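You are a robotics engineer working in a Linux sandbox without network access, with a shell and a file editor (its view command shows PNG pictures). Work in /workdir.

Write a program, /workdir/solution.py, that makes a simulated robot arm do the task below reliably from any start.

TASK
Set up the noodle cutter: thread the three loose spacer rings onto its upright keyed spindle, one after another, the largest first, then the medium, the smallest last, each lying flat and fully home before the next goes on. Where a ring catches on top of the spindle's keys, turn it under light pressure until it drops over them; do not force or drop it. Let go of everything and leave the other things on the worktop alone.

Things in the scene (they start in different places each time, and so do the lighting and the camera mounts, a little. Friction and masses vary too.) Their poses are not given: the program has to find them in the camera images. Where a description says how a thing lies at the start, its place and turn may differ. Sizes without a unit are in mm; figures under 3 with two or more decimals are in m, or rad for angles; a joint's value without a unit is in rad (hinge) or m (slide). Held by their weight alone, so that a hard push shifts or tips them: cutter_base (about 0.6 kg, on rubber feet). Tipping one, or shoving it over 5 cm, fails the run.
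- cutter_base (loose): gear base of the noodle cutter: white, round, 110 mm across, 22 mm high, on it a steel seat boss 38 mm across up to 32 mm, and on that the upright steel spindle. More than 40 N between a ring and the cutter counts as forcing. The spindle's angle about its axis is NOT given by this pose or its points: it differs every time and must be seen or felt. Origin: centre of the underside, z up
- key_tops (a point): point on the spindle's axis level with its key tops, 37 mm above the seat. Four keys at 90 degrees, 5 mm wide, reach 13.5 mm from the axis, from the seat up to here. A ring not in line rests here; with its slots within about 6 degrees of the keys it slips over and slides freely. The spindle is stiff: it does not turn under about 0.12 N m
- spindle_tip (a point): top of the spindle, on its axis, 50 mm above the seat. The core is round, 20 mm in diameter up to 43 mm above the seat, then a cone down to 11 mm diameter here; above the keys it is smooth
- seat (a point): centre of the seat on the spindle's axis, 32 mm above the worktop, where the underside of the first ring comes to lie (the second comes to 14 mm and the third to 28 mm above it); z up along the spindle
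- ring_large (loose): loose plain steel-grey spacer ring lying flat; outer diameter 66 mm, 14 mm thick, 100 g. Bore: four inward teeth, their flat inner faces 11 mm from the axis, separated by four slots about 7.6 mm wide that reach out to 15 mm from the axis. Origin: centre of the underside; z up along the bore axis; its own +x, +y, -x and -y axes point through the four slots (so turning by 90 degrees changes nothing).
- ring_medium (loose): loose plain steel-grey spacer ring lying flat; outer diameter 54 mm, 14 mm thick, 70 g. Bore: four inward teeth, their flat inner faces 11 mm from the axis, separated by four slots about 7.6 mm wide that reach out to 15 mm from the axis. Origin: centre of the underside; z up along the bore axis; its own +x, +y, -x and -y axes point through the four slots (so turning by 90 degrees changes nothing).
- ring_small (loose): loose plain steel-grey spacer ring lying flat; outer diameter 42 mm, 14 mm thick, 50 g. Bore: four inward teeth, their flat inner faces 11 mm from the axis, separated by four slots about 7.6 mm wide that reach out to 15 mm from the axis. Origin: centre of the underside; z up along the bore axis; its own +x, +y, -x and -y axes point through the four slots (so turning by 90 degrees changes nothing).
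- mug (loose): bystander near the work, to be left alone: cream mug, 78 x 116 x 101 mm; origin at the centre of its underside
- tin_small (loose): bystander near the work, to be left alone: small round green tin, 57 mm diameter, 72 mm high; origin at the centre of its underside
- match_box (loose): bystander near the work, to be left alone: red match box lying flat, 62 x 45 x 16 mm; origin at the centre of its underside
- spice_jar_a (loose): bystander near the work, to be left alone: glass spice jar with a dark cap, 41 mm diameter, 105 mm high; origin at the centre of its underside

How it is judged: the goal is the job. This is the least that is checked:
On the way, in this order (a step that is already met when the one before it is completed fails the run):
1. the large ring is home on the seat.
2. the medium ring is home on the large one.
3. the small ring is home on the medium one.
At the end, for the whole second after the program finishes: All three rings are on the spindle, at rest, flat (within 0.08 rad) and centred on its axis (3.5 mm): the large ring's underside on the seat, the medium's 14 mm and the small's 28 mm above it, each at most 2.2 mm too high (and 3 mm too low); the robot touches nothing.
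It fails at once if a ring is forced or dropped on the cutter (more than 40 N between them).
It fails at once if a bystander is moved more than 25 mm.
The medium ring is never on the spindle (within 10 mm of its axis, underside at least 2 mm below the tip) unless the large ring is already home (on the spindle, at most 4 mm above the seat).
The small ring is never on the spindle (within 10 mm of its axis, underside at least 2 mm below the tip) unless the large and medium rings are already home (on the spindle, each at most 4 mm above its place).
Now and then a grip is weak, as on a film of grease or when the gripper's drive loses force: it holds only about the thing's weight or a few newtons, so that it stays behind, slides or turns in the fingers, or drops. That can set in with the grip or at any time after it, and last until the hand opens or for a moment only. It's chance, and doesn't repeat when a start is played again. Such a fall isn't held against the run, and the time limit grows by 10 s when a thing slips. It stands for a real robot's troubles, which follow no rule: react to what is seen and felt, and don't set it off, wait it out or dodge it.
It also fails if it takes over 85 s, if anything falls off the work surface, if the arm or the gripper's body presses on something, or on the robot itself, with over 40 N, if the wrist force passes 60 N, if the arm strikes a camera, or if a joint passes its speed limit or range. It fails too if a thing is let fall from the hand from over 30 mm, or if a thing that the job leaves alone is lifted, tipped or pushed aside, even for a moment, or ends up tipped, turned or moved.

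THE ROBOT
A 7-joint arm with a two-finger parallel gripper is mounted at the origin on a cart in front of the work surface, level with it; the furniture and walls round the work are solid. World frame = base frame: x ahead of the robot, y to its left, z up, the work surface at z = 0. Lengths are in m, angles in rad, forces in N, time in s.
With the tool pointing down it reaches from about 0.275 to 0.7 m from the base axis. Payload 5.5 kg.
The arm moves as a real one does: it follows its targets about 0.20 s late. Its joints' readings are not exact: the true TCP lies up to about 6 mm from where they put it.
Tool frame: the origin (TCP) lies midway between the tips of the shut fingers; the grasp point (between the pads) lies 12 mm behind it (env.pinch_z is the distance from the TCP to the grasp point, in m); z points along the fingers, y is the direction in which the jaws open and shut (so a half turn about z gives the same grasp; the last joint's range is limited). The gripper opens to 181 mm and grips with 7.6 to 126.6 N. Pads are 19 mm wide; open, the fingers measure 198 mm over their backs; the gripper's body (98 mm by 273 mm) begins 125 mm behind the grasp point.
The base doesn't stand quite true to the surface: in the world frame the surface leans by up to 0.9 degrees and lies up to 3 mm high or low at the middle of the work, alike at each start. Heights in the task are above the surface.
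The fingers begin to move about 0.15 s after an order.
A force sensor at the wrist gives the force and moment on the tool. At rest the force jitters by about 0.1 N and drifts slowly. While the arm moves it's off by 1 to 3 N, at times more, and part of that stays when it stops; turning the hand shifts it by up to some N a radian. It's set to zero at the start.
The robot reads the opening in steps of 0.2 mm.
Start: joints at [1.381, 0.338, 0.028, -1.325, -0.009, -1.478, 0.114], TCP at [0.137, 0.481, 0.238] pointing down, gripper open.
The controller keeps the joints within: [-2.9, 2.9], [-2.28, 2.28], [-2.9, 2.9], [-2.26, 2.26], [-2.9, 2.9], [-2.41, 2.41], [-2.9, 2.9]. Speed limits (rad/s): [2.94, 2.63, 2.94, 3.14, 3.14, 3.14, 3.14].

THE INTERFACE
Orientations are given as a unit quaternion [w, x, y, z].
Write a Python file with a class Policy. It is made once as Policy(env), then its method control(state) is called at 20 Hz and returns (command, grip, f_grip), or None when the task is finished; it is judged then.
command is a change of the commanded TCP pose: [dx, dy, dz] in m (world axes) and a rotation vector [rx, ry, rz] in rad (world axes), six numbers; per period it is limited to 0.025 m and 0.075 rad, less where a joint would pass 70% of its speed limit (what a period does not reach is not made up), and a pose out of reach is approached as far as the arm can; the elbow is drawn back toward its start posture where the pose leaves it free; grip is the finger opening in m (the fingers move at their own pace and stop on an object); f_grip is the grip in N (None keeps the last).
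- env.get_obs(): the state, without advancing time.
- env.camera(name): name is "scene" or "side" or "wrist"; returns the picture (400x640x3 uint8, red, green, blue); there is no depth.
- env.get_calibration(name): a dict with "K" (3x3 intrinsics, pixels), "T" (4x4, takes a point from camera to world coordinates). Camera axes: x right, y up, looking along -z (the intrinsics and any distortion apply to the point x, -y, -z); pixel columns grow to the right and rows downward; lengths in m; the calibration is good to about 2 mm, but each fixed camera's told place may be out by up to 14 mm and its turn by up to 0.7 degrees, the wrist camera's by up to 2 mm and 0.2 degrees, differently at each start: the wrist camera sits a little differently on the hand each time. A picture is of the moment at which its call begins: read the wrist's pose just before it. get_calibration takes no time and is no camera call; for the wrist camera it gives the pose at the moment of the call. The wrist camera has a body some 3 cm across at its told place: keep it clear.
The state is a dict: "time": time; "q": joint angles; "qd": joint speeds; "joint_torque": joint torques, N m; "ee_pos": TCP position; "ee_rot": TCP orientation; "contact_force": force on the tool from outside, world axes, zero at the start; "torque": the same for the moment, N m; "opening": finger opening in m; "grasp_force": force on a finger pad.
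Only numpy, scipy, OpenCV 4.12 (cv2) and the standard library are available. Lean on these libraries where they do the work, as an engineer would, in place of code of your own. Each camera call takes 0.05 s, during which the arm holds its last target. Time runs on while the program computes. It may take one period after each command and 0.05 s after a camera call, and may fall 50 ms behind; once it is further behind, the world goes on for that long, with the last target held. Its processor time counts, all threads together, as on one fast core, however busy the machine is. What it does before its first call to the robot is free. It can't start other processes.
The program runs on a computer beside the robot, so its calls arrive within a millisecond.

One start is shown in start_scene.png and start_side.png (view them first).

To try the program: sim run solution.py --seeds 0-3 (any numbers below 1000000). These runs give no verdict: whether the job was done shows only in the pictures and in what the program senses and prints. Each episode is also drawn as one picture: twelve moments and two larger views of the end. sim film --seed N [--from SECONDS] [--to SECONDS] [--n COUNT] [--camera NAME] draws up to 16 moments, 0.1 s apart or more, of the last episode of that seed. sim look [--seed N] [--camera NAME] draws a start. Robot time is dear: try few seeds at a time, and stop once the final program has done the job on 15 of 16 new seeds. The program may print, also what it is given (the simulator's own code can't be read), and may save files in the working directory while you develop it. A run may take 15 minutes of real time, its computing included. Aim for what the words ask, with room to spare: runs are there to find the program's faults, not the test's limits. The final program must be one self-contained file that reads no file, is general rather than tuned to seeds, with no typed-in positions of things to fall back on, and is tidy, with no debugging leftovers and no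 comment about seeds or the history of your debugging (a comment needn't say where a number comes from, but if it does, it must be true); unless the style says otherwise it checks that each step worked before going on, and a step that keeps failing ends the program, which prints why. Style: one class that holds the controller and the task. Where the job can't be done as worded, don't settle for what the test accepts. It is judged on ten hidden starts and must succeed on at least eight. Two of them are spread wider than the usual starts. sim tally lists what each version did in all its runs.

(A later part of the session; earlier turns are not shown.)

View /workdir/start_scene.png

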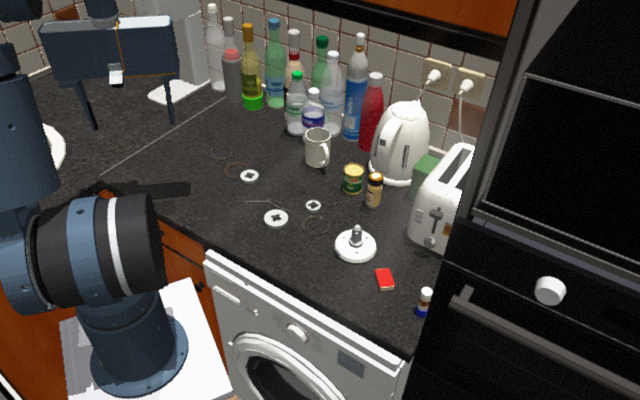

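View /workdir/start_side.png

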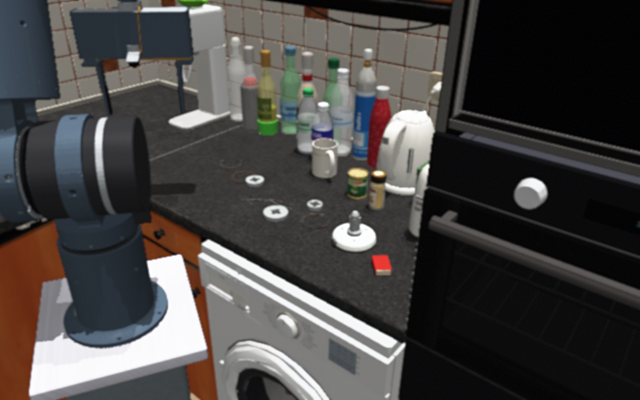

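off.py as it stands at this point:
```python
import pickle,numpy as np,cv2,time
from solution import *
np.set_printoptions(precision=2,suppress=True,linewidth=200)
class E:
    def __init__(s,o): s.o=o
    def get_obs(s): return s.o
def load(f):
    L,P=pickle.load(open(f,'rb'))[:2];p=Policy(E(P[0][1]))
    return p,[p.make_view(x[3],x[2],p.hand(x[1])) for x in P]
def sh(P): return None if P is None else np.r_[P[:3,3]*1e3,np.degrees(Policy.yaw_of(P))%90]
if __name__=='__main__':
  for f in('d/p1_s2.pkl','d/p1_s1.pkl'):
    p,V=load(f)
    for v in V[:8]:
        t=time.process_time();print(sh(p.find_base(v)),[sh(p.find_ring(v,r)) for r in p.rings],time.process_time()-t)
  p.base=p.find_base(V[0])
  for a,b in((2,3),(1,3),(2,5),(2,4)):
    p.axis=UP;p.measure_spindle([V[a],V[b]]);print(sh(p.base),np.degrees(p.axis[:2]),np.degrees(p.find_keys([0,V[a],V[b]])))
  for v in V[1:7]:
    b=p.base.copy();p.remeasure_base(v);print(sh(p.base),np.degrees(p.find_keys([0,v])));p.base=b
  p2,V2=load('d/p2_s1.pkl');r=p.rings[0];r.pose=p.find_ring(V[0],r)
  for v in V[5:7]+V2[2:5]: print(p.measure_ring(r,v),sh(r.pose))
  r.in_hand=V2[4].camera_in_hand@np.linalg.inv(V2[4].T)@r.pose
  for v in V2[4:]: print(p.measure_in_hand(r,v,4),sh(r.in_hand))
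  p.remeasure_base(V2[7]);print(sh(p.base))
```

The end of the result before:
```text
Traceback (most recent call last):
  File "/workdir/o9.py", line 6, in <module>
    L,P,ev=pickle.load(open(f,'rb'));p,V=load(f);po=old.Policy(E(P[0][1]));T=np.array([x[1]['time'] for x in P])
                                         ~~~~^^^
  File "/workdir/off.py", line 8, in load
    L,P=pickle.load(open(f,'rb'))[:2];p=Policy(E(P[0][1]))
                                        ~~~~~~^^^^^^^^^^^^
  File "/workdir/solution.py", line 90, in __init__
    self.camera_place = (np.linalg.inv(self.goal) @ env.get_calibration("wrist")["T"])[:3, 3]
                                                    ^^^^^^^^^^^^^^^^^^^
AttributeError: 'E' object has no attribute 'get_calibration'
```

```bash
cd /workdir; sed -i "s/    def get_obs(s): return s.o/    def get_obs(s): return s.o\n    def get_calibration(s,n): return dict(T=np.eye(4))/" off.py; python3 o9.py
```

```text
runs/2.pkl 10.1 inhand3 large [ 0.01 -0.    0.02  0.06  0.83  0.    0.06  0.6   0.  ]
runs/6.pkl 56.2 ring8 small [0.1  0.19 1.61 0.16 0.84 0.   0.62 0.85 0.  ]
runs/6.pkl 57.3 ring8 small [0.2  0.37 1.54 0.15 0.62 0.   0.49 0.49 0.  ]
runs/7.pkl 16.7 ring8 large [ 0.56 -0.18  2.93  0.85  0.56  4.    0.72  0.6   4.  ]
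runs/7.pkl 18.3 ring8 large [ 0.91 -1.29  3.84  1.48  0.33  3.    0.57  0.35  4.  ]
runs/7.pkl 60.9 ring8 small [0.48 0.06 1.03 0.89 0.56 1.   0.45 0.65 0.  ]
ring8 58 mean [-0.03 -0.09  0.39  0.14  0.89  0.14  0.13  0.9   0.14] 
   sd [0.21 0.21 0.95 0.25 0.14 0.66 0.15 0.12 0.73] 
   min [-0.51 -1.29 -1.3   0.    0.33  0.    0.01  0.35  0.  ] 
   max [0.91 0.37 3.84 1.48 1.   4.   0.72 1.   4.  ]
inhand6 26 mean [-0.07 -0.03  0.02  0.07  0.93  0.    0.06  0.9   0.  ] 
   sd [0.11 0.02 0.21 0.04 0.07 0.   0.02 0.04 0.  ] 
   min [-0.36 -0.08 -0.6   0.02  0.71  0.    0.02  0.8   0.  ] 
   max [0.24 0.01 0.48 0.2  1.   0.   0.1  0.96 0.  ]
inhand3 20 mean [ 0.04 -0.    0.08  0.06  0.86  0.    0.08  0.65  0.  ] 
   sd [0.06 0.02 0.14 0.03 0.03 0.   0.04 0.04 0.  ] 
   min [-0.1  -0.04 -0.32  0.02  0.82  0.    0.02  0.6   0.  ] 
   max [0.15 0.04 0.32 0.13 0.92 0.   0.14 0.71 0.  ]
```

```bash
cd /workdir; cat -n solution.py | sed -n 1,400p
```

```bash
cd /workdir; cat -n solution.py | sed -n '490,900p'
```

```text
     1	"""Thread three spacer rings onto the keyed spindle of the noodle cutter.
     2	
     3	The wrist camera finds the rings, the cutter and the angle of its keys. Each ring
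     4	is gripped lightly, measured in the hand, lined up over the spindle and lowered
     5	by feel. The fingers then gauge whether it is home.
     6	
     7	Units are m, rad, N and s. Poses are 4x4 matrices. The hand frame is the tool
     8	frame turned half a turn about x, so that its z is up when the fingers point down.
     9	"""
    10	from types import SimpleNamespace
    11	
    12	import cv2
    13	import numpy as np
    14	from scipy import ndimage
    15	from scipy.optimize import least_squares
    16	from scipy.spatial.transform import Rotation
    17	
    18	DT = 0.05
    19	DEG = np.pi / 180
    20	QUARTER = np.pi / 2
    21	UP = np.array([0.0, 0.0, 1.0])
    22	FLIP = Rotation.from_euler("x", np.pi)
    23	
    24	# The parts. Heights on the spindle count from the seat.
    25	RINGS = (("large", 0.033), ("medium", 0.027), ("small", 0.021))
    26	THICK = 0.014
    27	TOOTH_FACE, TOOTH_HALF, SLOT_END = 0.011, 0.0056, 0.01535
    28	RIM_INSET = 0.0005      # a ring's top face looks this much smaller than its radius
    29	BASE_PROFILE = np.array([(0.0544, 0.0063), (0.0522, 0.0163), (0.0503, 0.0213)])  # radius, height
    30	BASE_RIM, SEAT = 0.007, 0.032
    31	KEY_TOP, CONE_FOOT, TIP = 0.037, 0.043, 0.050
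    32	CORE_RADIUS, TIP_RADIUS, KEY_REACH, KEY_HALF = 0.010, 0.0055, 0.0135, 0.0025
    33	
    34	# The hand.
    35	BODY_HALF, BODY_HEIGHTS = (0.049, 0.1365), (0.137, 0.24)
    36	BODY_KNOBS = ((0.095, 0.0, 0.243), (-0.075, 0.0, 0.14))    # the camera, and a fitting on the far side
    37	WRIST_HEIGHT, WRIST_RADIUS, WRIST_LENGTH = 0.456, 0.052, 0.15   # a drum, lying to the hand's left
    38	ARM_OFFSET = 0.052      # the hand runs this far to the right of the arm's radial line
    39	PAD_HALF, FINGER_HALF = 0.0085, 0.010
    40	FINGER_SECTIONS = ((0.0, 0.009), (0.07, 0.018))     # height above the tip, thickness
    41	LAST_ROW = 286          # the gripper's body hides the picture below this row
    42	GRIP_FORCE = 9.0        # light: the ring slides in the fingers before it is forced
    43	GRIP_HEIGHT = 0.0045    # fingertips above the ring's underside
    44	PICK_GAP, RELEASE_GAP = 0.007, 0.010    # between the open pads and the ring
    45	SQUEEZE = 0.009         # how much narrower than the ring the fingers are told to shut
    46	
    47	# The fixed kitchen, used only to keep clear of it. Counter coordinates are
    48	# (depth into the counter, distance to the left along it).
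    49	COUNTER_YAW = 30 * DEG
    50	COUNTER = Rotation.from_euler("z", COUNTER_YAW).as_matrix()[:2, :2]
    51	TOWER_SIDE = -0.477
    52	TOASTER_CORNER = (0.605, -0.317)
    53	FIXTURES = (            # front depth, right end, left end, height
    54	    (0.260, -2.000, TOWER_SIDE, 2.000),     # oven tower
    55	    (TOASTER_CORNER[0], -0.480, TOASTER_CORNER[1], 0.185),
    56	    (0.583, -0.400, -0.365, 0.160),         # its lever
    57	    (0.730, -0.320, -0.200, 0.160),         # box
    58	    (0.770, -0.480, 1.000, 0.350),          # kettle and bottles
    59	)
    60	WRIST_DEPTH = 0.666     # the wall cabinet's ledge, level with the wrist, less a margin
    61	SURVEYS = ((0.50, -0.09, 0.33), (0.52, -0.24, 0.28), (0.50, 0.12, 0.30), (0.38, -0.05, 0.30))
    62	TRAVEL_HEIGHT = 0.128   # a carried ring clears the tallest bystander
    63	MAX_REACH = 0.72
    64	
    65	UNSEEN, THING, WORKTOP = 0, 1, 2    # what a picture shows of a place; the higher overrules
    66	
    67	YAWS = COUNTER_YAW + np.arange(-120, 121, 3) * DEG      # hand orientations to choose from
    68	PITCHES = np.arange(-12, 13, 3) * DEG
    69	
    70	# Contact.
    71	TOUCH_FORCE, PRESS_FORCE, BUMP_FORCE = 2.5, 5.0, 25.0
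    72	TWIST_LIMIT = 0.1       # N m, below what turns the spindle
    73	CREEP, APPROACH, SLIDE, TURN_RATE = 0.003, 0.012, 0.025, 16 * DEG
    74	LEANING_SPREAD = (0.01, 0.01, 0.006, 0.15, 0.15, 0.3)   # doubt in a leaning ring's pose
    75	MAX_TILT = 5 * DEG      # a ring tilted more than this is laid flat and gripped again
    76	TRIES = 6
    77	
    78	
    79	class Policy:
    80	    def __init__(self, env):
    81	        self.env = env
    82	        self.state = env.get_obs()
    83	        self.goal = self.hand()
    84	        self.commanded = self.goal.copy()
    85	        self.trim = np.zeros(3)
    86	        self.correction = np.zeros(3)
    87	        self.speed = 0.0
    88	        self.rest = np.zeros(3)
    89	        self.rest_twist = 0.0
    90	        self.camera_place = (np.linalg.inv(self.goal) @ env.get_calibration("wrist")["T"])[:3, 3]
    91	        self.camera_error = None
    92	        self.opening = self.state["opening"]
    93	        self.held = None
    94	        self.body = self.body_points()
    95	        self.views = []
    96	        self.rings = [
    97	            SimpleNamespace(name=name, radius=radius, home=i * THICK, pose=None,
    98	                            spot=None, in_hand=None, on_spindle=False)
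    99	            for i, (name, radius) in enumerate(RINGS)]
   100	        self.base = None
   101	        self.axis = UP
   102	        self.place_costs = None
   103	        self.key_angle = None
   104	        self.steps = self.task()
   105	
   106	    def control(self, state):
   107	        self.state = state
   108	        try:
   109	            return next(self.steps), self.opening, GRIP_FORCE
   110	        except StopIteration:
   111	            print("All three rings are home.")
   112	        except RuntimeError as reason:
   113	            print(f"Stopped: {reason}.")
   114	        return None
   115	
   116	    def note(self, text):
   117	        print(f"{self.state['time']:5.1f} s  {text}")
   118	
   119	    # ------------------------------------------------------------------ the task
   120	
   121	    def task(self):
   122	        yield from self.survey(self.rings, SURVEYS)
   123	        self.require(self.rings)
   124	        for ring in self.rings:
   125	            ring.spot = ring.pose
   126	        yield from self.study_cutter()
   127	        for ring in self.rings:
   128	            yield from self.mount(ring)
   129	        yield from self.settle()
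   130	
   131	    def mount(self, ring):
   132	        """Bring one ring home, from wherever it is or comes to lie."""
   133	        for _ in range(TRIES):
   134	            if ring.on_spindle:
   135	                ready = yield from self.regrip(ring)
   136	            else:
   137	                ready = (yield from self.pick(ring)) and (yield from self.line_up(ring))
   138	            if ready:
   139	                yield from self.thread(ring)
   140	            if (yield from self.let_go_and_check(ring)):
   141	                self.note(f"the {ring.name} ring is home")
   142	                return
   143	        yield from self.rise()
   144	        raise RuntimeError(f"the {ring.name} ring is not home after {TRIES} tries")
   145	
   146	    def survey(self, rings, stations):
   147	        """Look down from one station after another until the rings and the cutter are found."""
   148	        for depth, left, height in stations:
   149	            if self.base is not None and all(ring.pose is not None for ring in rings):
   150	                return
   151	            yield from self.travel(self.pose([*COUNTER @ [depth, left], height], COUNTER_YAW))
   152	            yield from self.settle(0.006)
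   153	            view = self.look()
   154	            if self.base is None:
   155	                self.base = self.find_base(view)
   156	            for ring in rings:
   157	                if ring.pose is None:
   158	                    ring.pose = self.find_ring(view, ring)
   159	
   160	    def require(self, rings):
   161	        missing = [f"the {ring.name} ring" for ring in rings if ring.pose is None]
   162	        missing += ["the cutter"] * (self.base is None)
   163	        if missing:
   164	            raise RuntimeError(f"cannot find {', '.join(missing)}")
   165	
   166	    def study_cutter(self):
   167	        """Measure the spindle from straight above, then its keys from a slant."""
   168	        above = yield from self.look_at_cutter(overhead=True)
   169	        slanted = yield from self.look_at_cutter(overhead=False)
   170	        self.measure_spindle(above, slanted)
   171	        self.key_angle = self.find_keys([above, slanted])
   172	
   173	    def look_at_cutter(self, overhead):
   174	        """A picture with the camera, or else the fingers, over the spindle."""
   175	        yaw = YAWS[np.argmin(self.place_cost(YAWS, 0.0))]
   176	        hand = self.raised(self.pose(self.base[:3, 3], yaw))
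   177	        if overhead:
   178	            hand = hand @ self.pose(-self.camera_place * [1, 1, 0])
   179	        yield from self.travel(hand)
   180	        yield from self.settle()
   181	        return self.look()
   182	
   183	    def pick(self, ring):
   184	        """Grip a loose ring and lift it; true if it is in the hand and lies well there."""
   185	        self.opening = 2 * (ring.radius + PICK_GAP)
   186	        yield from self.travel(self.raised(self.plan_grip(ring)))
   187	        yield from self.settle()
   188	        if not self.measure_ring(ring, self.look()):
   189	            self.note(f"the {ring.name} ring is not where it was seen")
   190	            return False
   191	        grip, point = self.plan_grip(ring), self.grip_point(ring)
   192	        if np.abs(self.raised(grip) - self.goal).max() > 0.004:
   193	            yield from self.move(self.raised(grip))
   194	        yield from self.move(self.shifted(grip, 0.022 * UP), speed=0.14)
   195	        yield from self.settle()
   196	        self.measure_ring(ring, self.look())
   197	        yield from self.move(self.shifted(grip, self.grip_point(ring) - point), speed=0.04)
   198	        yield from self.settle(0.0015)
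   199	        if not (yield from self.close_on(ring)):
   200	            self.note(f"the fingers missed the {ring.name} ring")
   201	            return False
   202	        ring.in_hand = self.between_pads(np.linalg.inv(self.hand()) @ ring.pose)
   203	        # The joints reverse here; starting slowly keeps the hand from jerking aside.
   204	        for _ in range(10):
   205	            yield self.step(self.shifted(self.goal, APPROACH * DT * UP))
   206	        yield from self.rise()
   207	        if self.slipped() or ring.pose[2, 2] < np.cos(MAX_TILT):
   208	            return False
   209	        return self.check_in_hand(ring, self.look(), 6)
   210	
   211	    def grip_point(self, ring):
   212	        return self.at(ring.pose, [0, 0, THICK / 2]) + (GRIP_HEIGHT - THICK / 2) * UP
   213	
   214	    def check_in_hand(self, ring, view, reach):
   215	        good = self.measure_in_hand(ring, view, reach)
   216	        if not good:
   217	            self.note(f"the {ring.name} ring sits badly in the fingers")
   218	        return good
   219	
   220	    def put_down(self, ring):
   221	        """Lower the ring onto the spot where it first lay; the worktop tips it flat."""
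   222	        ring.pose = ring.spot
   223	        grip = self.plan_grip(ring)
   224	        yield from self.travel(self.raised(grip))
   225	        yield from self.move(self.shifted(grip, ring.radius * UP), speed=0.14)
   226	        yield from self.settle()
   227	        rest = self.force()
   228	        while not self.slipped() and self.goal[2, 3] > grip[2, 3] and self.force()[2] < rest[2] + 8:
   229	            yield self.step(self.shifted(self.goal, -SLIDE * DT * UP))
   230	
   231	    def line_up(self, ring):
   232	        """Bring the ring down toward the spindle's tip with its slots in line with the keys.
   233	
   234	        From here to the seat the hand keeps sinking, because a joint that reverses
   235	        sticks for a moment and pulls the hand aside by more than the ring's play.
   236	        """
   237	        turns = self.key_angle + np.arange(-2, 2) * QUARTER
   238	        hands = [self.hand_for(ring, 0.0, turn) for turn in turns]
   239	        yaws = COUNTER_YAW + self.wrap(np.array([self.yaw_of(hand) for hand in hands]) - COUNTER_YAW)
   240	        turn = turns[np.argmin(self.place_cost(yaws, -np.arcsin(hands[0][2, 0])))]
   241	        yield from self.travel(self.hand_for(ring, TRAVEL_HEIGHT - SEAT - GRIP_HEIGHT, turn))
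   242	        yield from self.sink_to(ring, TIP + 0.018)
   243	        if self.slipped():
   244	            return False
   245	        view = self.look()
   246	        if not self.check_in_hand(ring, view, 3):
   247	            return False
   248	        self.remeasure_base(view)
   249	        target = self.hand_for(ring, self.ordered_height(ring), turn)
   250	        self.correction = target[:3, 3] - self.goal[:3, 3]
   251	        self.goal = self.shifted(target, -self.correction)
   252	        yield from self.sink_to(ring, TIP + 0.002)
   253	        return not self.slipped()
   254	
   255	    def sink_to(self, ring, height):
   256	        """Sink through free air, noting what the force sensor reads there."""
   257	        states = [self.state]
   258	        while not self.slipped() and self.height_of(ring) > height:
   259	            self.speed = min(np.clip(3 * (self.ordered_height(ring) - TIP - 0.018), APPROACH, 0.05),
   260	                             self.speed + 0.01)
   261	            yield self.feel_step(-self.speed * DT, 0.0, np.zeros(3))
   262	            states.append(self.state)
   263	        self.rest = np.mean([state["contact_force"] for state in states[-8:]], axis=0)
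   264	        self.rest_twist = np.mean([state["torque"][2] for state in states[-8:]])
   265	
   266	    def thread(self, ring):
   267	        """Lower the ring by feel, turning it where it catches, until it rests at home."""
   268	        for _ in range(3):
   269	            yield from self.lower(ring)
   270	            height = self.height_of(ring)
   271	            ring.on_spindle = height < TIP - 0.004
   272	            if self.slipped() or height < ring.home + 0.003:
   273	                return
   274	            if not ring.on_spindle:
   275	                self.note(f"the {ring.name} ring met the spindle's tip")
   276	                return
   277	            if height > KEY_TOP - 0.0055:
   278	                self.note(f"the {ring.name} ring caught on the keys; turning it")
   279	                if not (yield from self.turn_until_it_drops(ring)):
   280	                    return
   281	
   282	    def lower(self, ring):
   283	        """Go down the spindle until the ring bears on something, creeping where it may do so."""
   284	        touching = 0
   285	        while not self.slipped():
   286	            load = self.force() - self.rest
   287	            push = load[2] - 0.3 * np.linalg.norm(load[:2])
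   288	            touching = touching + 1 if push > TOUCH_FORCE else 0
   289	            height = self.height_of(ring)
   290	            if push > PRESS_FORCE or touching > 8 or height < ring.home - 0.005:
   291	                break
   292	            level = KEY_TOP if height > KEY_TOP - 0.002 else ring.home
   293	            fastest = CREEP if touching else APPROACH if level == KEY_TOP else SLIDE
   294	            wanted = np.clip(4 * (self.ordered_height(ring) - level - 0.0005), CREEP, fastest)
   295	            self.speed = min(wanted, self.speed + 0.004)
   296	            yield self.feel_step(-self.speed * DT, 0.0, load)
   297	        self.speed = 0.0
   298	        self.goal = self.shifted(self.goal, -0.8 * min(self.error()[2], 0) * UP)
   299	        yield self.step(self.goal)
   300	
   301	    def turn_until_it_drops(self, ring):
   302	        """Turn the ring to and fro under light pressure; true once it has gone over the keys."""
   303	        narrow, wide = sorted(self.turning_room(), key=abs)
   304	        caught, angle, pivot = self.height_of(ring), 0.0, ring.in_hand[:3, 3]
   305	        deadline = self.state["time"] + 12.0
   306	        for target in (np.clip(narrow, -12 * DEG, 12 * DEG), wide):
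   307	            way = np.sign(target - angle)
   308	            while way * (target - angle) > 1e-6 and way * (self.rest_twist - self.twist()) < TWIST_LIMIT:
   309	                if self.slipped() or self.state["time"] > deadline:
   310	                    return False
   311	                load = self.force() - self.rest
   312	                if self.height_of(ring) < caught - 0.0015 and load[2] < TOUCH_FORCE:
   313	                    # It drops at the edge of the slots' play: go on toward the middle.
   314	                    for _ in range(5):
   315	                        yield self.feel_step(-CREEP * DT, way * 0.7 * DEG, self.force() - self.rest, pivot)
   316	                    self.key_angle = self.yaw_of(self.goal @ ring.in_hand)
   317	                    return True
   318	                pressed = load[2] > 0.3 * PRESS_FORCE
   319	                turn = way * min(abs(target - angle), TURN_RATE * DT) * pressed
   320	                angle += turn
   321	                lift = 1.0e-5 * (load[2] - PRESS_FORCE) if pressed else -0.7 * CREEP * DT
   322	                yield self.feel_step(lift, turn, load, pivot)
   323	        return False
   324	
   325	    def let_go_and_check(self, ring):
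   326	        """End a try with the hand empty and high; true if the ring is home, else say where it is."""
   327	        if self.held and not self.slipped() and not ring.on_spindle:
   328	            yield from self.put_down(ring)
   329	        if self.slipped():
   330	            self.note(f"the {ring.name} ring slipped out of the fingers")
   331	        accounted_for = self.held is not None and not self.slipped()
   332	        yield from self.open_round(ring)
   333	        if not ring.on_spindle:
   334	            yield from self.search(ring)
   335	            if ring.pose is not None:
   336	                return False
   337	            accounted_for = False
   338	            self.remeasure_base((yield from self.look_at_cutter(overhead=False)))
   339	        ring.on_spindle = accounted_for or (yield from self.gauge(ring, ring.home))
   340	        if not ring.on_spindle:
   341	            ring.pose = None
   342	            yield from self.survey([ring], SURVEYS)
   343	            self.require([ring])
   344	            return False
   345	        too_high = yield from self.gauge(ring, ring.home + THICK)
   346	        if too_high:
   347	            self.note(f"the {ring.name} ring is on the spindle but not home")
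   348	        yield from self.rise()
   349	        return not too_high
   350	
   351	    def search(self, ring):
   352	        """Look for a ring that has left the hand; it gets no pose if it may be on the spindle."""
   353	        over_spindle = np.linalg.norm(self.hand()[:2, 3] - self.base[:2, 3]) < 0.005
   354	        ring.pose = None
   355	        if not over_spindle:
   356	            yield from self.survey([ring], SURVEYS[:1])
   357	        if ring.pose is None:
   358	            view = yield from self.look_at_cutter(overhead=True)
   359	            found = self.find_base(view)
   360	            if found is not None:
   361	                self.base[:2, 3] = found[:2, 3]
   362	            ring.pose = self.find_ring(view, ring)
   363	            if ring.pose is None:
   364	                ring.pose = self.find_leaning_ring(view, ring)
   365	
   366	    def gauge(self, ring, height):
   367	        """True if the fingers meet the ring when they shut as if to grip it at this height."""
   368	        centre = self.base[:3, 3] + (SEAT + height + GRIP_HEIGHT) * self.axis
   369	        yield from self.move(self.shifted(self.goal, centre - self.goal[:3, 3]), speed=0.08)
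   370	        yield from self.settle(0.0015)
   371	        found = yield from self.close_on(ring)
   372	        yield from self.open_round(ring)
   373	        return found
   374	
   375	    def regrip(self, ring):
   376	        """Grip a ring that rests on top of the keys."""
   377	        self.remeasure_base((yield from self.look_at_cutter(overhead=False)))
   378	        ring.in_hand = self.pose(-GRIP_HEIGHT * UP)
   379	        yield from self.move(self.hand_for(ring, KEY_TOP + 0.008, self.yaw_of(self.goal)), speed=0.08)
   380	        yield from self.sink_to(ring, KEY_TOP + 0.003)
   381	        yield from self.settle(0.001)
   382	        self.rest -= 0.7 * UP       # the ring's weight, once it hangs in the fingers
   383	        if not (yield from self.close_on(ring)):
   384	            return False
   385	        ring.in_hand = self.turned_to_slots(self.from_hand(self.look()), ring.in_hand)
   386	        return True
   387	
   388	    # ------------------------------------------------------------------ planning
   389	
   390	    def hand_for(self, ring, height, turn):
   391	        """Hand pose that holds the ring on the spindle's axis at this height and turn."""
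   392	        centre = self.base[:3, 3] + (SEAT + height) * self.axis
   393	        return self.pose(centre, turn) @ np.linalg.inv(ring.in_hand)
   394	
   395	    def height_of(self, ring):
   396	        """Height of the held ring's underside above the seat."""
   397	        return (self.hand() @ ring.in_hand)[2, 3] - self.base[2, 3] - SEAT
   398	
   399	    def ordered_height(self, ring):
   400	        """The same for the hand's goal, which the arm follows late."""
```

```text
   490	        cost += 0.4 * np.abs(YAWS - self.yaw_of(self.goal))[:, None]
   491	        placed = self.wrap(YAWS + self.key_angle - self.yaw_of(ring.pose), QUARTER)
   492	        options = placed[:, None] + np.arange(-1, 3)[:, None, None] * QUARTER
   493	        cost += np.min(self.place_cost(options, PITCHES) + 0.2 * np.abs(options - YAWS[:, None]), axis=0)
   494	        # The pads leave the ring as it lies only if the jaws' axis is in its plane.
   495	        roll = np.abs(attitudes[:, :, 1] @ ring.pose[:3, 2])
   496	        cost = cost.ravel() + (roll / (1.5 * DEG)) ** 2
   497	        cost += ((0.016 - self.finger_clearance(ring, attitudes)).clip(0) / 0.004) ** 2
   498	        best = np.argmin(cost)
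   499	        dip = abs(attitudes[best, 2, 1]) * (ring.radius + 0.016) + abs(attitudes[best, 2, 0]) * FINGER_HALF
   500	        grip = self.pose(position + max(dip - 0.0015, 0) * UP)
   501	        grip[:3, :3] = attitudes[best]
   502	        return grip
   503	
   504	    def finger_clearance(self, ring, attitudes):
   505	        """Distance from the open fingers to the nearest thing that no picture sees past."""
   506	        cell, cells = 0.002, 60
   507	        steps = np.arange(-cells, cells + 1) * cell
   508	        grid = self.spatial(steps[:, None] + 1j * steps) + self.grip_point(ring)
   509	        slices = [grid + height * UP for height in (0.002, 0.035, 0.065)]
   510	        rim = self.at(ring.pose, np.r_[self.circle(ring.radius + 0.004, 0),
   511	                                       self.circle(ring.radius + 0.004, THICK)][:, :3])
   512	        seen = np.full((len(slices), *grid.shape[:2]), UNSEEN, np.uint8)
   513	        for view in self.views[:1] + self.views[1:][-3:]:
   514	            labels = self.label(view)
   515	            cv2.fillConvexPoly(labels, cv2.convexHull(self.project(view, rim).astype(np.int32)), WORKTOP)
   516	            seen = np.maximum(seen, [
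   517	                cv2.remap(labels, self.project(view, points).astype(np.float32), None, cv2.INTER_NEAREST)
   518	                for points in slices])
   519	        blocked = seen == THING
   520	        blocked[1:] &= ndimage.binary_dilation(blocked[0], iterations=8)    # nothing floats in the air
   521	        gaps = []
   522	        for (height, thickness), layers in zip(FINGER_SECTIONS, (blocked, blocked[1:])):
   523	            things = ndimage.binary_opening(layers.any(0))
   524	            things[0, 0] = True
   525	            distance = cell * (ndimage.distance_transform_edt(~things) - ndimage.distance_transform_edt(things))
   526	            section = np.array([(x * FINGER_HALF, side * (ring.radius + PICK_GAP + y * thickness), height)
   527	                                for x in (-1, 0, 1) for y in (0, 0.5, 1) for side in (-1, 1)])
   528	            points = (attitudes[:, :2] @ section.T).transpose(1, 0, 2) / cell + cells
   529	            gaps.append(ndimage.map_coordinates(distance, points, order=1, mode="nearest"))
   530	        return np.min(gaps, axis=(0, 2))
   531	
   532	    # ------------------------------------------------------------------ motion
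   533	
   534	    def hand(self, state=None):
   535	        state = state or self.state
   536	        pose = self.pose(state["ee_pos"])
   537	        pose[:3, :3] = (Rotation.from_quat(state["ee_rot"], scalar_first=True) * FLIP).as_matrix()
   538	        return pose
   539	
   540	    def force(self):
   541	        return np.array(self.state["contact_force"])
   542	
   543	    def twist(self):
   544	        return self.state["torque"][2]
   545	
   546	    def slipped(self):
   547	        return self.held is not None and self.state["opening"] < 2 * self.held.radius - 0.004
   548	
   549	    def step(self, goal):
   550	        """The command that takes the arm's target to this hand pose."""
   551	        self.goal = goal
   552	        target = self.shifted(self.keep_clear(goal), self.trim)
   553	        shift = target[:3, 3] - self.commanded[:3, 3]
   554	        turn = Rotation.from_matrix(target[:3, :3] @ self.commanded[:3, :3].T).as_rotvec()
   555	        share = 1 / max(1.0, np.linalg.norm(shift) / 0.0245, np.linalg.norm(turn) / 0.074)
   556	        self.commanded[:3, 3] += share * shift
   557	        self.commanded[:3, :3] = Rotation.from_rotvec(share * turn).as_matrix() @ self.commanded[:3, :3]
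   558	        return share * np.r_[shift, turn]
   559	
   560	    def error(self):
   561	        return self.keep_clear(self.goal)[:3, 3] - self.state["ee_pos"]
   562	
   563	    def feel_step(self, lift, turn, load, pivot=(0, 0, 0)):
   564	        """A small step along the spindle: give way to side loads, but not to joint friction."""
   565	        if np.linalg.norm(self.correction) < 1e-4:
   566	            self.trim[:2] += 0.05 * np.clip(self.error()[:2], -0.0007, 0.0007)
   567	        side = np.linalg.norm(load[:2])
   568	        give = 2e-5 * load[:2] * np.clip(side - 1.5, 0, 4) / max(side, 1e-9)
   569	        nudge = self.correction / max(1.0, np.linalg.norm(self.correction) / 0.0002)
   570	        self.correction = self.correction - nudge
   571	        goal = self.goal @ self.pose(pivot, turn) @ self.pose(-np.array(pivot))
   572	        return self.step(self.shifted(goal, lift * self.axis + np.r_[give, 0] + nudge))
   573	
   574	    def move(self, target, speed=0.3):
   575	        """Move smoothly to a hand pose; ends early if the ring slips out."""
   576	        start = self.shifted(self.goal, self.trim)
   577	        self.trim, self.correction, self.speed = np.zeros(3), np.zeros(3), 0.0
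   578	        shift = target[:3, 3] - start[:3, 3]
   579	        turn = Rotation.from_matrix(start[:3, :3].T @ target[:3, :3]).as_rotvec()
   580	        azimuth = np.arctan2(start[1, 3], start[0, 3])
   581	        way = self.wrap(self.yaw_of(target) - azimuth) - self.wrap(self.yaw_of(start) - azimuth)
   582	        turn[2] += 2 * np.pi * round((way - turn[2]) / (2 * np.pi))
   583	        distance = np.linalg.norm(shift)
   584	        duration = max(distance / speed, abs(turn[2]) / 0.95, np.sqrt(distance / 0.35), DT)
   585	        count = int(np.ceil(duration / DT))
   586	        rest = self.force()
   587	        for share in 0.5 - 0.5 * np.cos(np.pi * np.arange(1, count + 1) / count):
   588	            if self.slipped():
   589	                return
   590	            if (rest - self.force()) @ shift > BUMP_FORCE * distance:
   591	                yield from self.back_off(-shift / distance)
   592	            pose = self.shifted(start, share * shift)
   593	            pose[:3, :3] = start[:3, :3] @ Rotation.from_rotvec(share * turn).as_matrix()
   594	            yield self.step(pose if share < 1 else target)
   595	
   596	    def back_off(self, direction):
   597	        retreat = self.shifted(self.goal, 0.01 * direction - self.error())
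   598	        for _ in range(10):
   599	            yield self.step(retreat)
   600	        raise RuntimeError("the hand ran into something")
   601	
   602	    def rise(self):
   603	        """Go straight up to the travel height, if the hand is below it."""
   604	        lift = (0.0 if self.base is None else self.base[2, 3]) + TRAVEL_HEIGHT - self.goal[2, 3]
   605	        if lift > 0.005:
   606	            yield from self.move(self.shifted(self.goal, lift * UP))
   607	
   608	    def travel(self, target):
   609	        """Go to a pose over the top of the loose things, and round the toaster if it is in the way."""
   610	        yield from self.rise()
   611	        speed = 0.2 if self.held else 0.3
   612	        ends = np.array([self.goal[:2, 3], target[:2, 3]]) @ COUNTER
   613	        gaps = np.linalg.norm(np.linspace(*ends, 20) - TOASTER_CORNER, axis=1)
   614	        if gaps.min() < min(0.075, gaps[0] - 0.005, gaps[-1] - 0.005):
   615	            corner = COUNTER @ [ends[:, 0].min(), ends[:, 1].max()]
   616	            yield from self.move(self.pose([*corner, self.goal[2, 3]], self.yaw_of(self.goal)), speed)
   617	        yield from self.move(target, speed)
   618	
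   619	    def settle(self, tolerance=0.003):
   620	        """Wait until the hand is still and on its goal."""
   621	        for i in range(1, 41):
   622	            before = np.array(self.state["ee_pos"])
   623	            yield self.step(self.goal)
   624	            miss = np.linalg.norm(self.error())
   625	            still = np.linalg.norm(self.state["ee_pos"] - before) / DT < 5 * tolerance
   626	            if self.slipped() or (i >= 3 and still and miss < tolerance * (1 + i / 20)):
   627	                return
   628	            if i % 15 == 0 and still and miss > 0.004:
   629	                # The arm was held to its speed limit on the way and has not made up for it.
   630	                self.commanded = self.hand()
   631	
   632	    def close_on(self, ring):
   633	        """Shut the fingers; true if they stop on something as wide as the ring."""
   634	        self.opening = 2 * ring.radius - SQUEEZE
   635	        for i in range(25):
   636	            before = self.state["opening"]
   637	            yield self.step(self.goal)
   638	            if i >= 4 and abs(self.state["opening"] - before) < 0.0003:
   639	                break
   640	        if abs(self.state["opening"] - 2 * ring.radius) > 0.003:
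   641	            return False
   642	        self.held = ring
   643	        return True
   644	
   645	    def open_round(self, ring):
   646	        self.held = None
   647	        self.opening = 2 * (ring.radius + RELEASE_GAP)
   648	        for _ in range(20):
   649	            if self.state["opening"] > 2 * ring.radius + 0.006:
   650	                break
   651	            yield self.step(self.goal)
   652	
   653	    # ------------------------------------------------------------------ vision
   654	
   655	    def look(self):
   656	        """A wrist picture with the pose of its camera."""
   657	        state = self.env.get_obs()
   658	        calibration = self.env.get_calibration("wrist")
   659	        view = self.make_view(self.env.camera("wrist"), calibration, self.hand(state))
   660	        view.opening = state["opening"]
   661	        if self.camera_error is None and view.opening > 0.17:
   662	            self.camera_error = self.find_fingertips(view, view.opening)
   663	        if self.camera_error is not None:
   664	            view.camera_in_hand = self.shifted(view.camera_in_hand, -self.camera_error)
   665	            view.T = self.hand(state) @ view.camera_in_hand
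   666	        if self.held is None:
   667	            self.views.append(view)
   668	        return view
   669	
   670	    def find_fingertips(self, view, opening):
   671	        """Where the point between the fingertips seems to be in the hand frame, if they are seen."""
   672	        along, across = np.linspace(-0.007, 0.007, 15), np.linspace(0.0008, 0.0028, 5)
   673	        pads = np.vstack([
   674	            np.r_[self.outline(along + 0.5j * side * opening, np.full(15, 1j * side), 0.0),
   675	                  self.outline(PAD_HALF + 1j * side * (opening / 2 + across), np.full(5, -1.0), 0.0)]
   676	            for side in (-1, 1)])
   677	        pose, quality = self.fit([self.from_hand(view)], [pads], np.eye(4), (0.002, 0.002, 0.002, 0, 0, 0), 5)
   678	        return pose[:3, 3] if quality > 0.75 and np.linalg.norm(pose[:3, 3]) < 0.005 else None
   679	
   680	    @staticmethod
   681	    def from_hand(view):
   682	        """The same view with the hand frame in place of the world."""
   683	        return SimpleNamespace(**{**vars(view), "T": view.camera_in_hand})
   684	
   685	    @staticmethod
   686	    def make_view(picture, calibration, hand):
   687	        rgb = np.ascontiguousarray(picture[:LAST_ROW])
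   688	        camera = np.array(calibration["T"])
   689	        return SimpleNamespace(rgb=rgb, grey=rgb.mean(2, dtype=np.float32), K=np.array(calibration["K"]),
   690	                               T=camera, camera_in_hand=np.linalg.inv(hand) @ camera)
   691	
   692	    @staticmethod
   693	    def project(view, points):
   694	        pixels = ((points - view.T[:3, 3]) @ view.T[:3, :3] * [1, -1, -1]) @ view.K.T
   695	        return pixels[..., :2] / pixels[..., 2:]
   696	
   697	    @staticmethod
   698	    def sample(image, pixels, border=cv2.BORDER_CONSTANT):
   699	        return cv2.remap(image, pixels.astype(np.float32), None, cv2.INTER_LINEAR, borderMode=border)
   700	
   701	    def label(self, view):
   702	        """For each pixel: worktop (lit or in shadow), a thing on it, or hidden by the hand."""
   703	        red, green, blue = cv2.split(cv2.blur(view.rgb, (3, 3)).astype(np.float32))
   704	        brightest, darkest = np.maximum(np.maximum(red, green), blue), np.minimum(np.minimum(red, green), blue)
   705	        usual = np.percentile(view.grey[::4, ::4], 65)
   706	        thing = (darkest > 1.3 * usual) | (brightest - darkest > 0.33 * brightest + 10)
   707	        thing = cv2.morphologyEx(thing.astype(np.uint8), cv2.MORPH_OPEN, np.ones((3, 3), np.uint8))
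   708	        labels = np.where(thing, THING, WORKTOP).astype(np.uint8)
   709	        for side in (-1, 1):
   710	            finger = np.array([(x * (FINGER_HALF + 0.1 * z), side * (view.opening / 2 + y * (0.011 + 0.15 * z)), z)
   711	                               for x in (-1, 1) for y in (-0.1, 1) for z in (0, 0.12)])
   712	            cv2.fillConvexPoly(labels, cv2.convexHull(self.project(self.from_hand(view), finger).astype(np.int32)),
   713	                               UNSEEN)
   714	        labels[-18:] = UNSEEN
   715	        return labels
   716	
   717	    def discs(self, view, radius, plane, size, bored):
   718	        """Poses of the likeliest bright discs of this radius in a patch of a plane, best first."""
   719	        cell = 0.0015
   720	        size = [int(length / cell) for length in size]
   721	        to_plane = plane @ [[cell, 0, -cell * size[0] / 2], [0, cell, -cell * size[1] / 2], [0, 0, 0], [0, 0, 1]]
   722	        to_picture = view.K @ np.diag([1, -1, -1]) @ (np.linalg.inv(view.T) @ to_plane)[:3]
   723	        flat = cv2.warpPerspective(np.log(view.grey + 15), to_picture, size,
   724	                                   flags=cv2.INTER_LINEAR | cv2.WARP_INVERSE_MAP,
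   725	                                   borderMode=cv2.BORDER_REPLICATE)
   726	        slopes = np.array([cv2.Sobel(flat, cv2.CV_32F, 1 - i, i, scale=1 / 8) for i in (0, 1)])
   727	        slopes /= cv2.magnitude(*slopes) + 0.04
   728	
   729	        def outward(at, width):
   730	            span = int(at / cell) + 3
   731	            spokes = np.array(np.meshgrid(*[np.arange(-span, span + 1) * cell] * 2))
   732	            distance = np.hypot(*spokes) + 1e-9
   733	            weight = np.exp(-0.5 * ((distance - at) / width) ** 2)
   734	            return sum(cv2.filter2D(slope, -1, spoke / distance * weight / weight.sum())
   735	                       for slope, spoke in zip(slopes, spokes))
   736	
   737	        score = -outward(radius, 0.001)
   738	        if bored:
   739	            score = np.minimum(score, 2 * outward(0.012, 0.0015))
   740	        rows, columns = np.nonzero((score == cv2.dilate(score, np.ones((15, 15), np.uint8))) & (score > 0.2))
   741	        centres = np.c_[columns, rows, np.ones(len(rows))] @ to_plane[:3].T
   742	        found = [(score[row, column], self.shifted(plane, centre - plane[:3, 3]))
   743	                 for row, column, centre in zip(rows, columns, centres) if np.hypot(*centre[:2]) < MAX_REACH]
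   744	        return sorted(found, key=lambda disc: -disc[0])[:3]
   745	
   746	    def level_discs(self, view, radius, height, bored):
   747	        """The same for the whole of the worktop within reach; poses of their undersides."""
   748	        plane = self.pose([MAX_REACH / 2 + 0.03, 0.17, height])
   749	        return [self.shifted(pose, -height * UP)
   750	                for _, pose in self.discs(view, radius, plane, (MAX_REACH, 1.0), bored)]
   751	
   752	    def find_base(self, view):
   753	        for start in self.level_discs(view, *BASE_PROFILE[0], False):
   754	            pose, quality = self.fit([view], [self.base_outline(view, start)], start,
   755	                                     (0.01, 0.01, 0.005, 0, 0, 0), 4)
   756	            if quality > 0.55 and abs(pose[2, 3]) < 0.02:
   757	                return pose
   758	        return None
   759	
   760	    def find_ring(self, view, ring):
   761	        """Pose of the ring if it lies flat on the worktop or on something low."""
   762	        for start in self.level_discs(view, ring.radius, THICK, True):
   763	            start = self.turned_to_slots(view, start)
   764	            pose, quality = self.fit([view], [self.ring_outline(view, ring, start)], start,
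   765	                                     (0.01, 0.01, 0.005, 0, 0, 0.3), 3)
   766	            if quality > 0.6 and -0.025 < pose[2, 3] < 0.025:
   767	                return pose
   768	        return None
   769	
   770	    def find_leaning_ring(self, view, ring):
   771	        """Pose of the ring if it lies on the cutter's base or leans against it."""
   772	        starts = []
   773	        for azimuth in np.arange(12) * 30 * DEG:
   774	            for distance, height, tilt in ((0.045, 0.036, 0), (0.065, 0.028, 18), (0.065, 0.030, 35)):
   775	                plane = self.base @ self.pose([0, 0, 0], azimuth) @ self.pose([distance, 0, height])
   776	                plane[:3, :3] = plane[:3, :3] @ Rotation.from_euler("y", tilt * DEG).as_matrix()
   777	                starts += self.discs(view, ring.radius, plane, (0.13, 0.13), True)[:1]
   778	        best, best_quality = None, 0.5
   779	        for _, top in sorted(starts, key=lambda disc: -disc[0])[:5]:
   780	            start = self.turned_to_slots(view, top @ self.pose(-THICK * UP))
   781	            pose, quality = self.fit([view], [self.ring_outline(view, ring, start)], start, LEANING_SPREAD, 4)
   782	            offset = self.grip_point(SimpleNamespace(pose=pose)) - self.base[:3, 3]
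   783	            if quality > best_quality and np.hypot(*offset[:2]) > 0.025 and 0 < offset[2] < 0.05:
   784	                best, best_quality = pose, quality
   785	        return best
   786	
   787	    def turned_to_slots(self, view, pose):
   788	        """A ring's pose, turned so that its x axis runs through a slot; slots are darker than teeth."""
   789	        points = self.circle(0.0132, THICK, 72)[:, :3]
   790	        shade = self.sample(view.grey, self.project(view, self.at(pose, points))[None])[0]
   791	        return pose @ self.pose([0, 0, 0], np.angle(-np.sum(shade * (points[:, 0] + 1j * points[:, 1]) ** 4)) / 4)
   792	
   793	    def measure_ring(self, ring, view):
   794	        """Refine a loose ring's pose from nearer by; false if it is not there."""
   795	        pose, quality, _ = self.fit_ring(view, ring, ring.pose, (0.01, 0.01, 0.004, 0, 0, 0.3), 8)
   796	        if quality > 0.45:
   797	            ring.pose = pose
   798	        return quality > 0.45
   799	
   800	    def measure_in_hand(self, ring, view, reach):
   801	        """Update the ring's pose in the hand; false if it has slid or tilted too far."""
   802	        pose, quality, tilted = self.fit_ring(self.from_hand(view), ring, ring.in_hand,
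   803	                                              (0.003, 0.003, 0.001, 0, 0, 0.2), reach)
   804	        if tilted or quality < 0.45 or pose[2, 3] < -0.75 * THICK:
   805	            return False
   806	        ring.in_hand = pose
   807	        return True
   808	
   809	    def fit_ring(self, view, ring, start, spread, reach):
   810	        """Fit a ring, changing its tilt only if that clearly fits better. Pose, quality, if tilted."""
   811	        outlines = [self.ring_outline(view, ring, start)]
   812	        pose, quality = self.fit([view], outlines, start, spread, reach)
   813	        other, other_quality = self.fit([view], outlines, pose, LEANING_SPREAD, 4)
   814	        if other[:3, 2] @ pose[:3, 2] < np.cos(MAX_TILT) and other_quality > quality + 0.15:
   815	            return other, other_quality, True
   816	        return pose, quality, False
   817	
   818	    def measure_spindle(self, above, slanted):
   819	        """The base's place and height, and the lean of the spindle against it."""
   820	        fits = [self.fit([view], [self.base_outline(view, self.base)], self.base,
   821	                         (0.01, 0.01, 0.005, 0, 0, 0), 8) for view in (above, slanted)]
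   822	        if min(quality for _, quality in fits) < 0.5:
   823	            raise RuntimeError("the cutter cannot be measured")
   824	        self.base = fits[0][0]
   825	        self.base[2, 3] = np.mean([pose[2, 3] for pose, _ in fits])
   826	        top = np.r_[self.circle(TIP_RADIUS, SEAT + TIP, 24), self.circle(CORE_RADIUS, SEAT + CONE_FOOT, 36, 0)]
   827	        spindle, quality = self.fit([above], [top], self.base, (0.002, 0.002, 0, 0, 0, 0), 2.5)
   828	        slope = (spindle[:3, 3] - self.base[:3, 3]) / (SEAT + CONE_FOOT - BASE_RIM)
   829	        if quality > 0.5 and np.linalg.norm(slope) < 2 * DEG:
   830	            self.axis = UP + slope
   831	            self.base = self.shifted(self.base, -BASE_RIM * slope)
   832	
   833	    def remeasure_base(self, view):
   834	        """Correct the cutter's place from as much of its rim as the hand leaves in sight."""
   835	        lean = BASE_RIM * (self.axis - UP)
   836	        outline = self.base_outline(view, self.base)
   837	        ahead = (view.T @ np.linalg.inv(view.camera_in_hand))[:3, 0]
   838	        base, quality = self.fit([view], [outline[outline[:, 3:6] @ ahead > 0]],
   839	                                 self.shifted(self.base, lean), (0.005, 0.005, 0, 0, 0, 0), 8)
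   840	        if quality < 0.5:
   841	            raise RuntimeError("the cutter is not where it was")
   842	        self.base = self.shifted(base, -lean)
   843	
   844	    def find_keys(self, views):
   845	        """Angle at which the outlines of the four key tops best match edges in the pictures."""
   846	        angles = np.arange(90) * DEG
   847	        along = np.array([0.0112, 0.0120, 0.0128])
   848	        across = np.array([-0.0015, 0, 0.0015])
   849	        outline = np.r_[along + 1j * KEY_HALF, along - 1j * KEY_HALF, KEY_REACH + 1j * across]
   850	        outward = np.repeat([1j, -1j, 1], 3)
   851	        turns = np.exp(1j * (angles[:, None] + np.arange(4) * QUARTER))[..., None]
   852	        centre = self.base[:3, 3] + (SEAT + KEY_TOP) * self.axis
   853	        score = np.zeros(len(angles))
   854	        for view in views:
   855	            inner, outer = (
   856	                self.sample(view.grey, self.project(view, centre + self.spatial(
   857	                    turns * (outline + side * 0.0008 * outward)).reshape(len(angles), -1, 3)))
   858	                for side in (-1, 1))
   859	            contrast = (inner - outer).reshape(len(angles), 4, 3, 3).mean(3)
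   860	            score += np.sqrt(np.abs(contrast)).sum((1, 2)) + np.sqrt(np.maximum(contrast[..., :2].min(2), 0)).sum(1)
   861	        self.key_score = score
   862	        return angles[np.argmax(ndimage.gaussian_filter1d(score, 2, mode="wrap"))]
   863	
   864	    def fit(self, views, outlines, pose, spread, reach):
   865	        """Move a pose until its outline in each view lies on edges in the picture.
   866	
   867	        spread says how far the pose may be out along and about its own axes (0 holds
   868	        it), reach how many pixels away an edge may be at first. Returns the pose and
   869	        the share of the outlines that has an edge on it.
   870	        """
   871	        spread = np.r_[spread, 0.2]     # the last is the bloom of bright edges, in pixels
   872	        free = spread > 0
   873	        change = np.zeros(7)
   874	
   875	        def moved(values):
   876	            change[free] = values * spread[free]
   877	            step = self.pose(change[:3])
   878	            step[:3, :3] = cv2.Rodrigues(change[3:6])[0]
   879	            return pose @ step
   880	
   881	        def misses(values):
   882	            placed = moved(values)
   883	            return np.concatenate([
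   884	                np.sum((self.project(view, self.at(placed, part[:, :3])) - edge) * direction, 1)
   885	                + change[6] * part[:, 6] for view, (part, edge, direction) in zip(views, edges)])
   886	
   887	        values = np.zeros(free.sum())
   888	        for window in (reach, max(reach / 2, 2), 1.5):
   889	            edges = [self.edges(view, moved(values), outline[outline[:, 7] >= (window > 1.5)], window)
   890	                     for view, outline in zip(views, outlines)]
   891	            values = least_squares(lambda v: np.r_[2 * np.arctan(misses(v) / (0.5 * window)), v],
   892	                                   values, method="lm", max_nfev=60, xtol=1e-3, ftol=1e-3).x
   893	        return moved(values), np.sum(np.abs(misses(values)) < 0.7) / sum(map(len, outlines))
   894	
   895	    def edges(self, view, pose, outline, reach):
   896	        """The outline's points that have an edge across them, the edges' pixels and directions."""
   897	        points, normals, signs = outline[:, :3], outline[:, 3:6], outline[:, 6:7]
   898	        pixels = self.project(view, self.at(pose, points))
   899	        direction = self.project(view, self.at(pose, points + 1e-4 * normals)) - pixels
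   900	        direction /= np.linalg.norm(direction, axis=1, keepdims=True)
```

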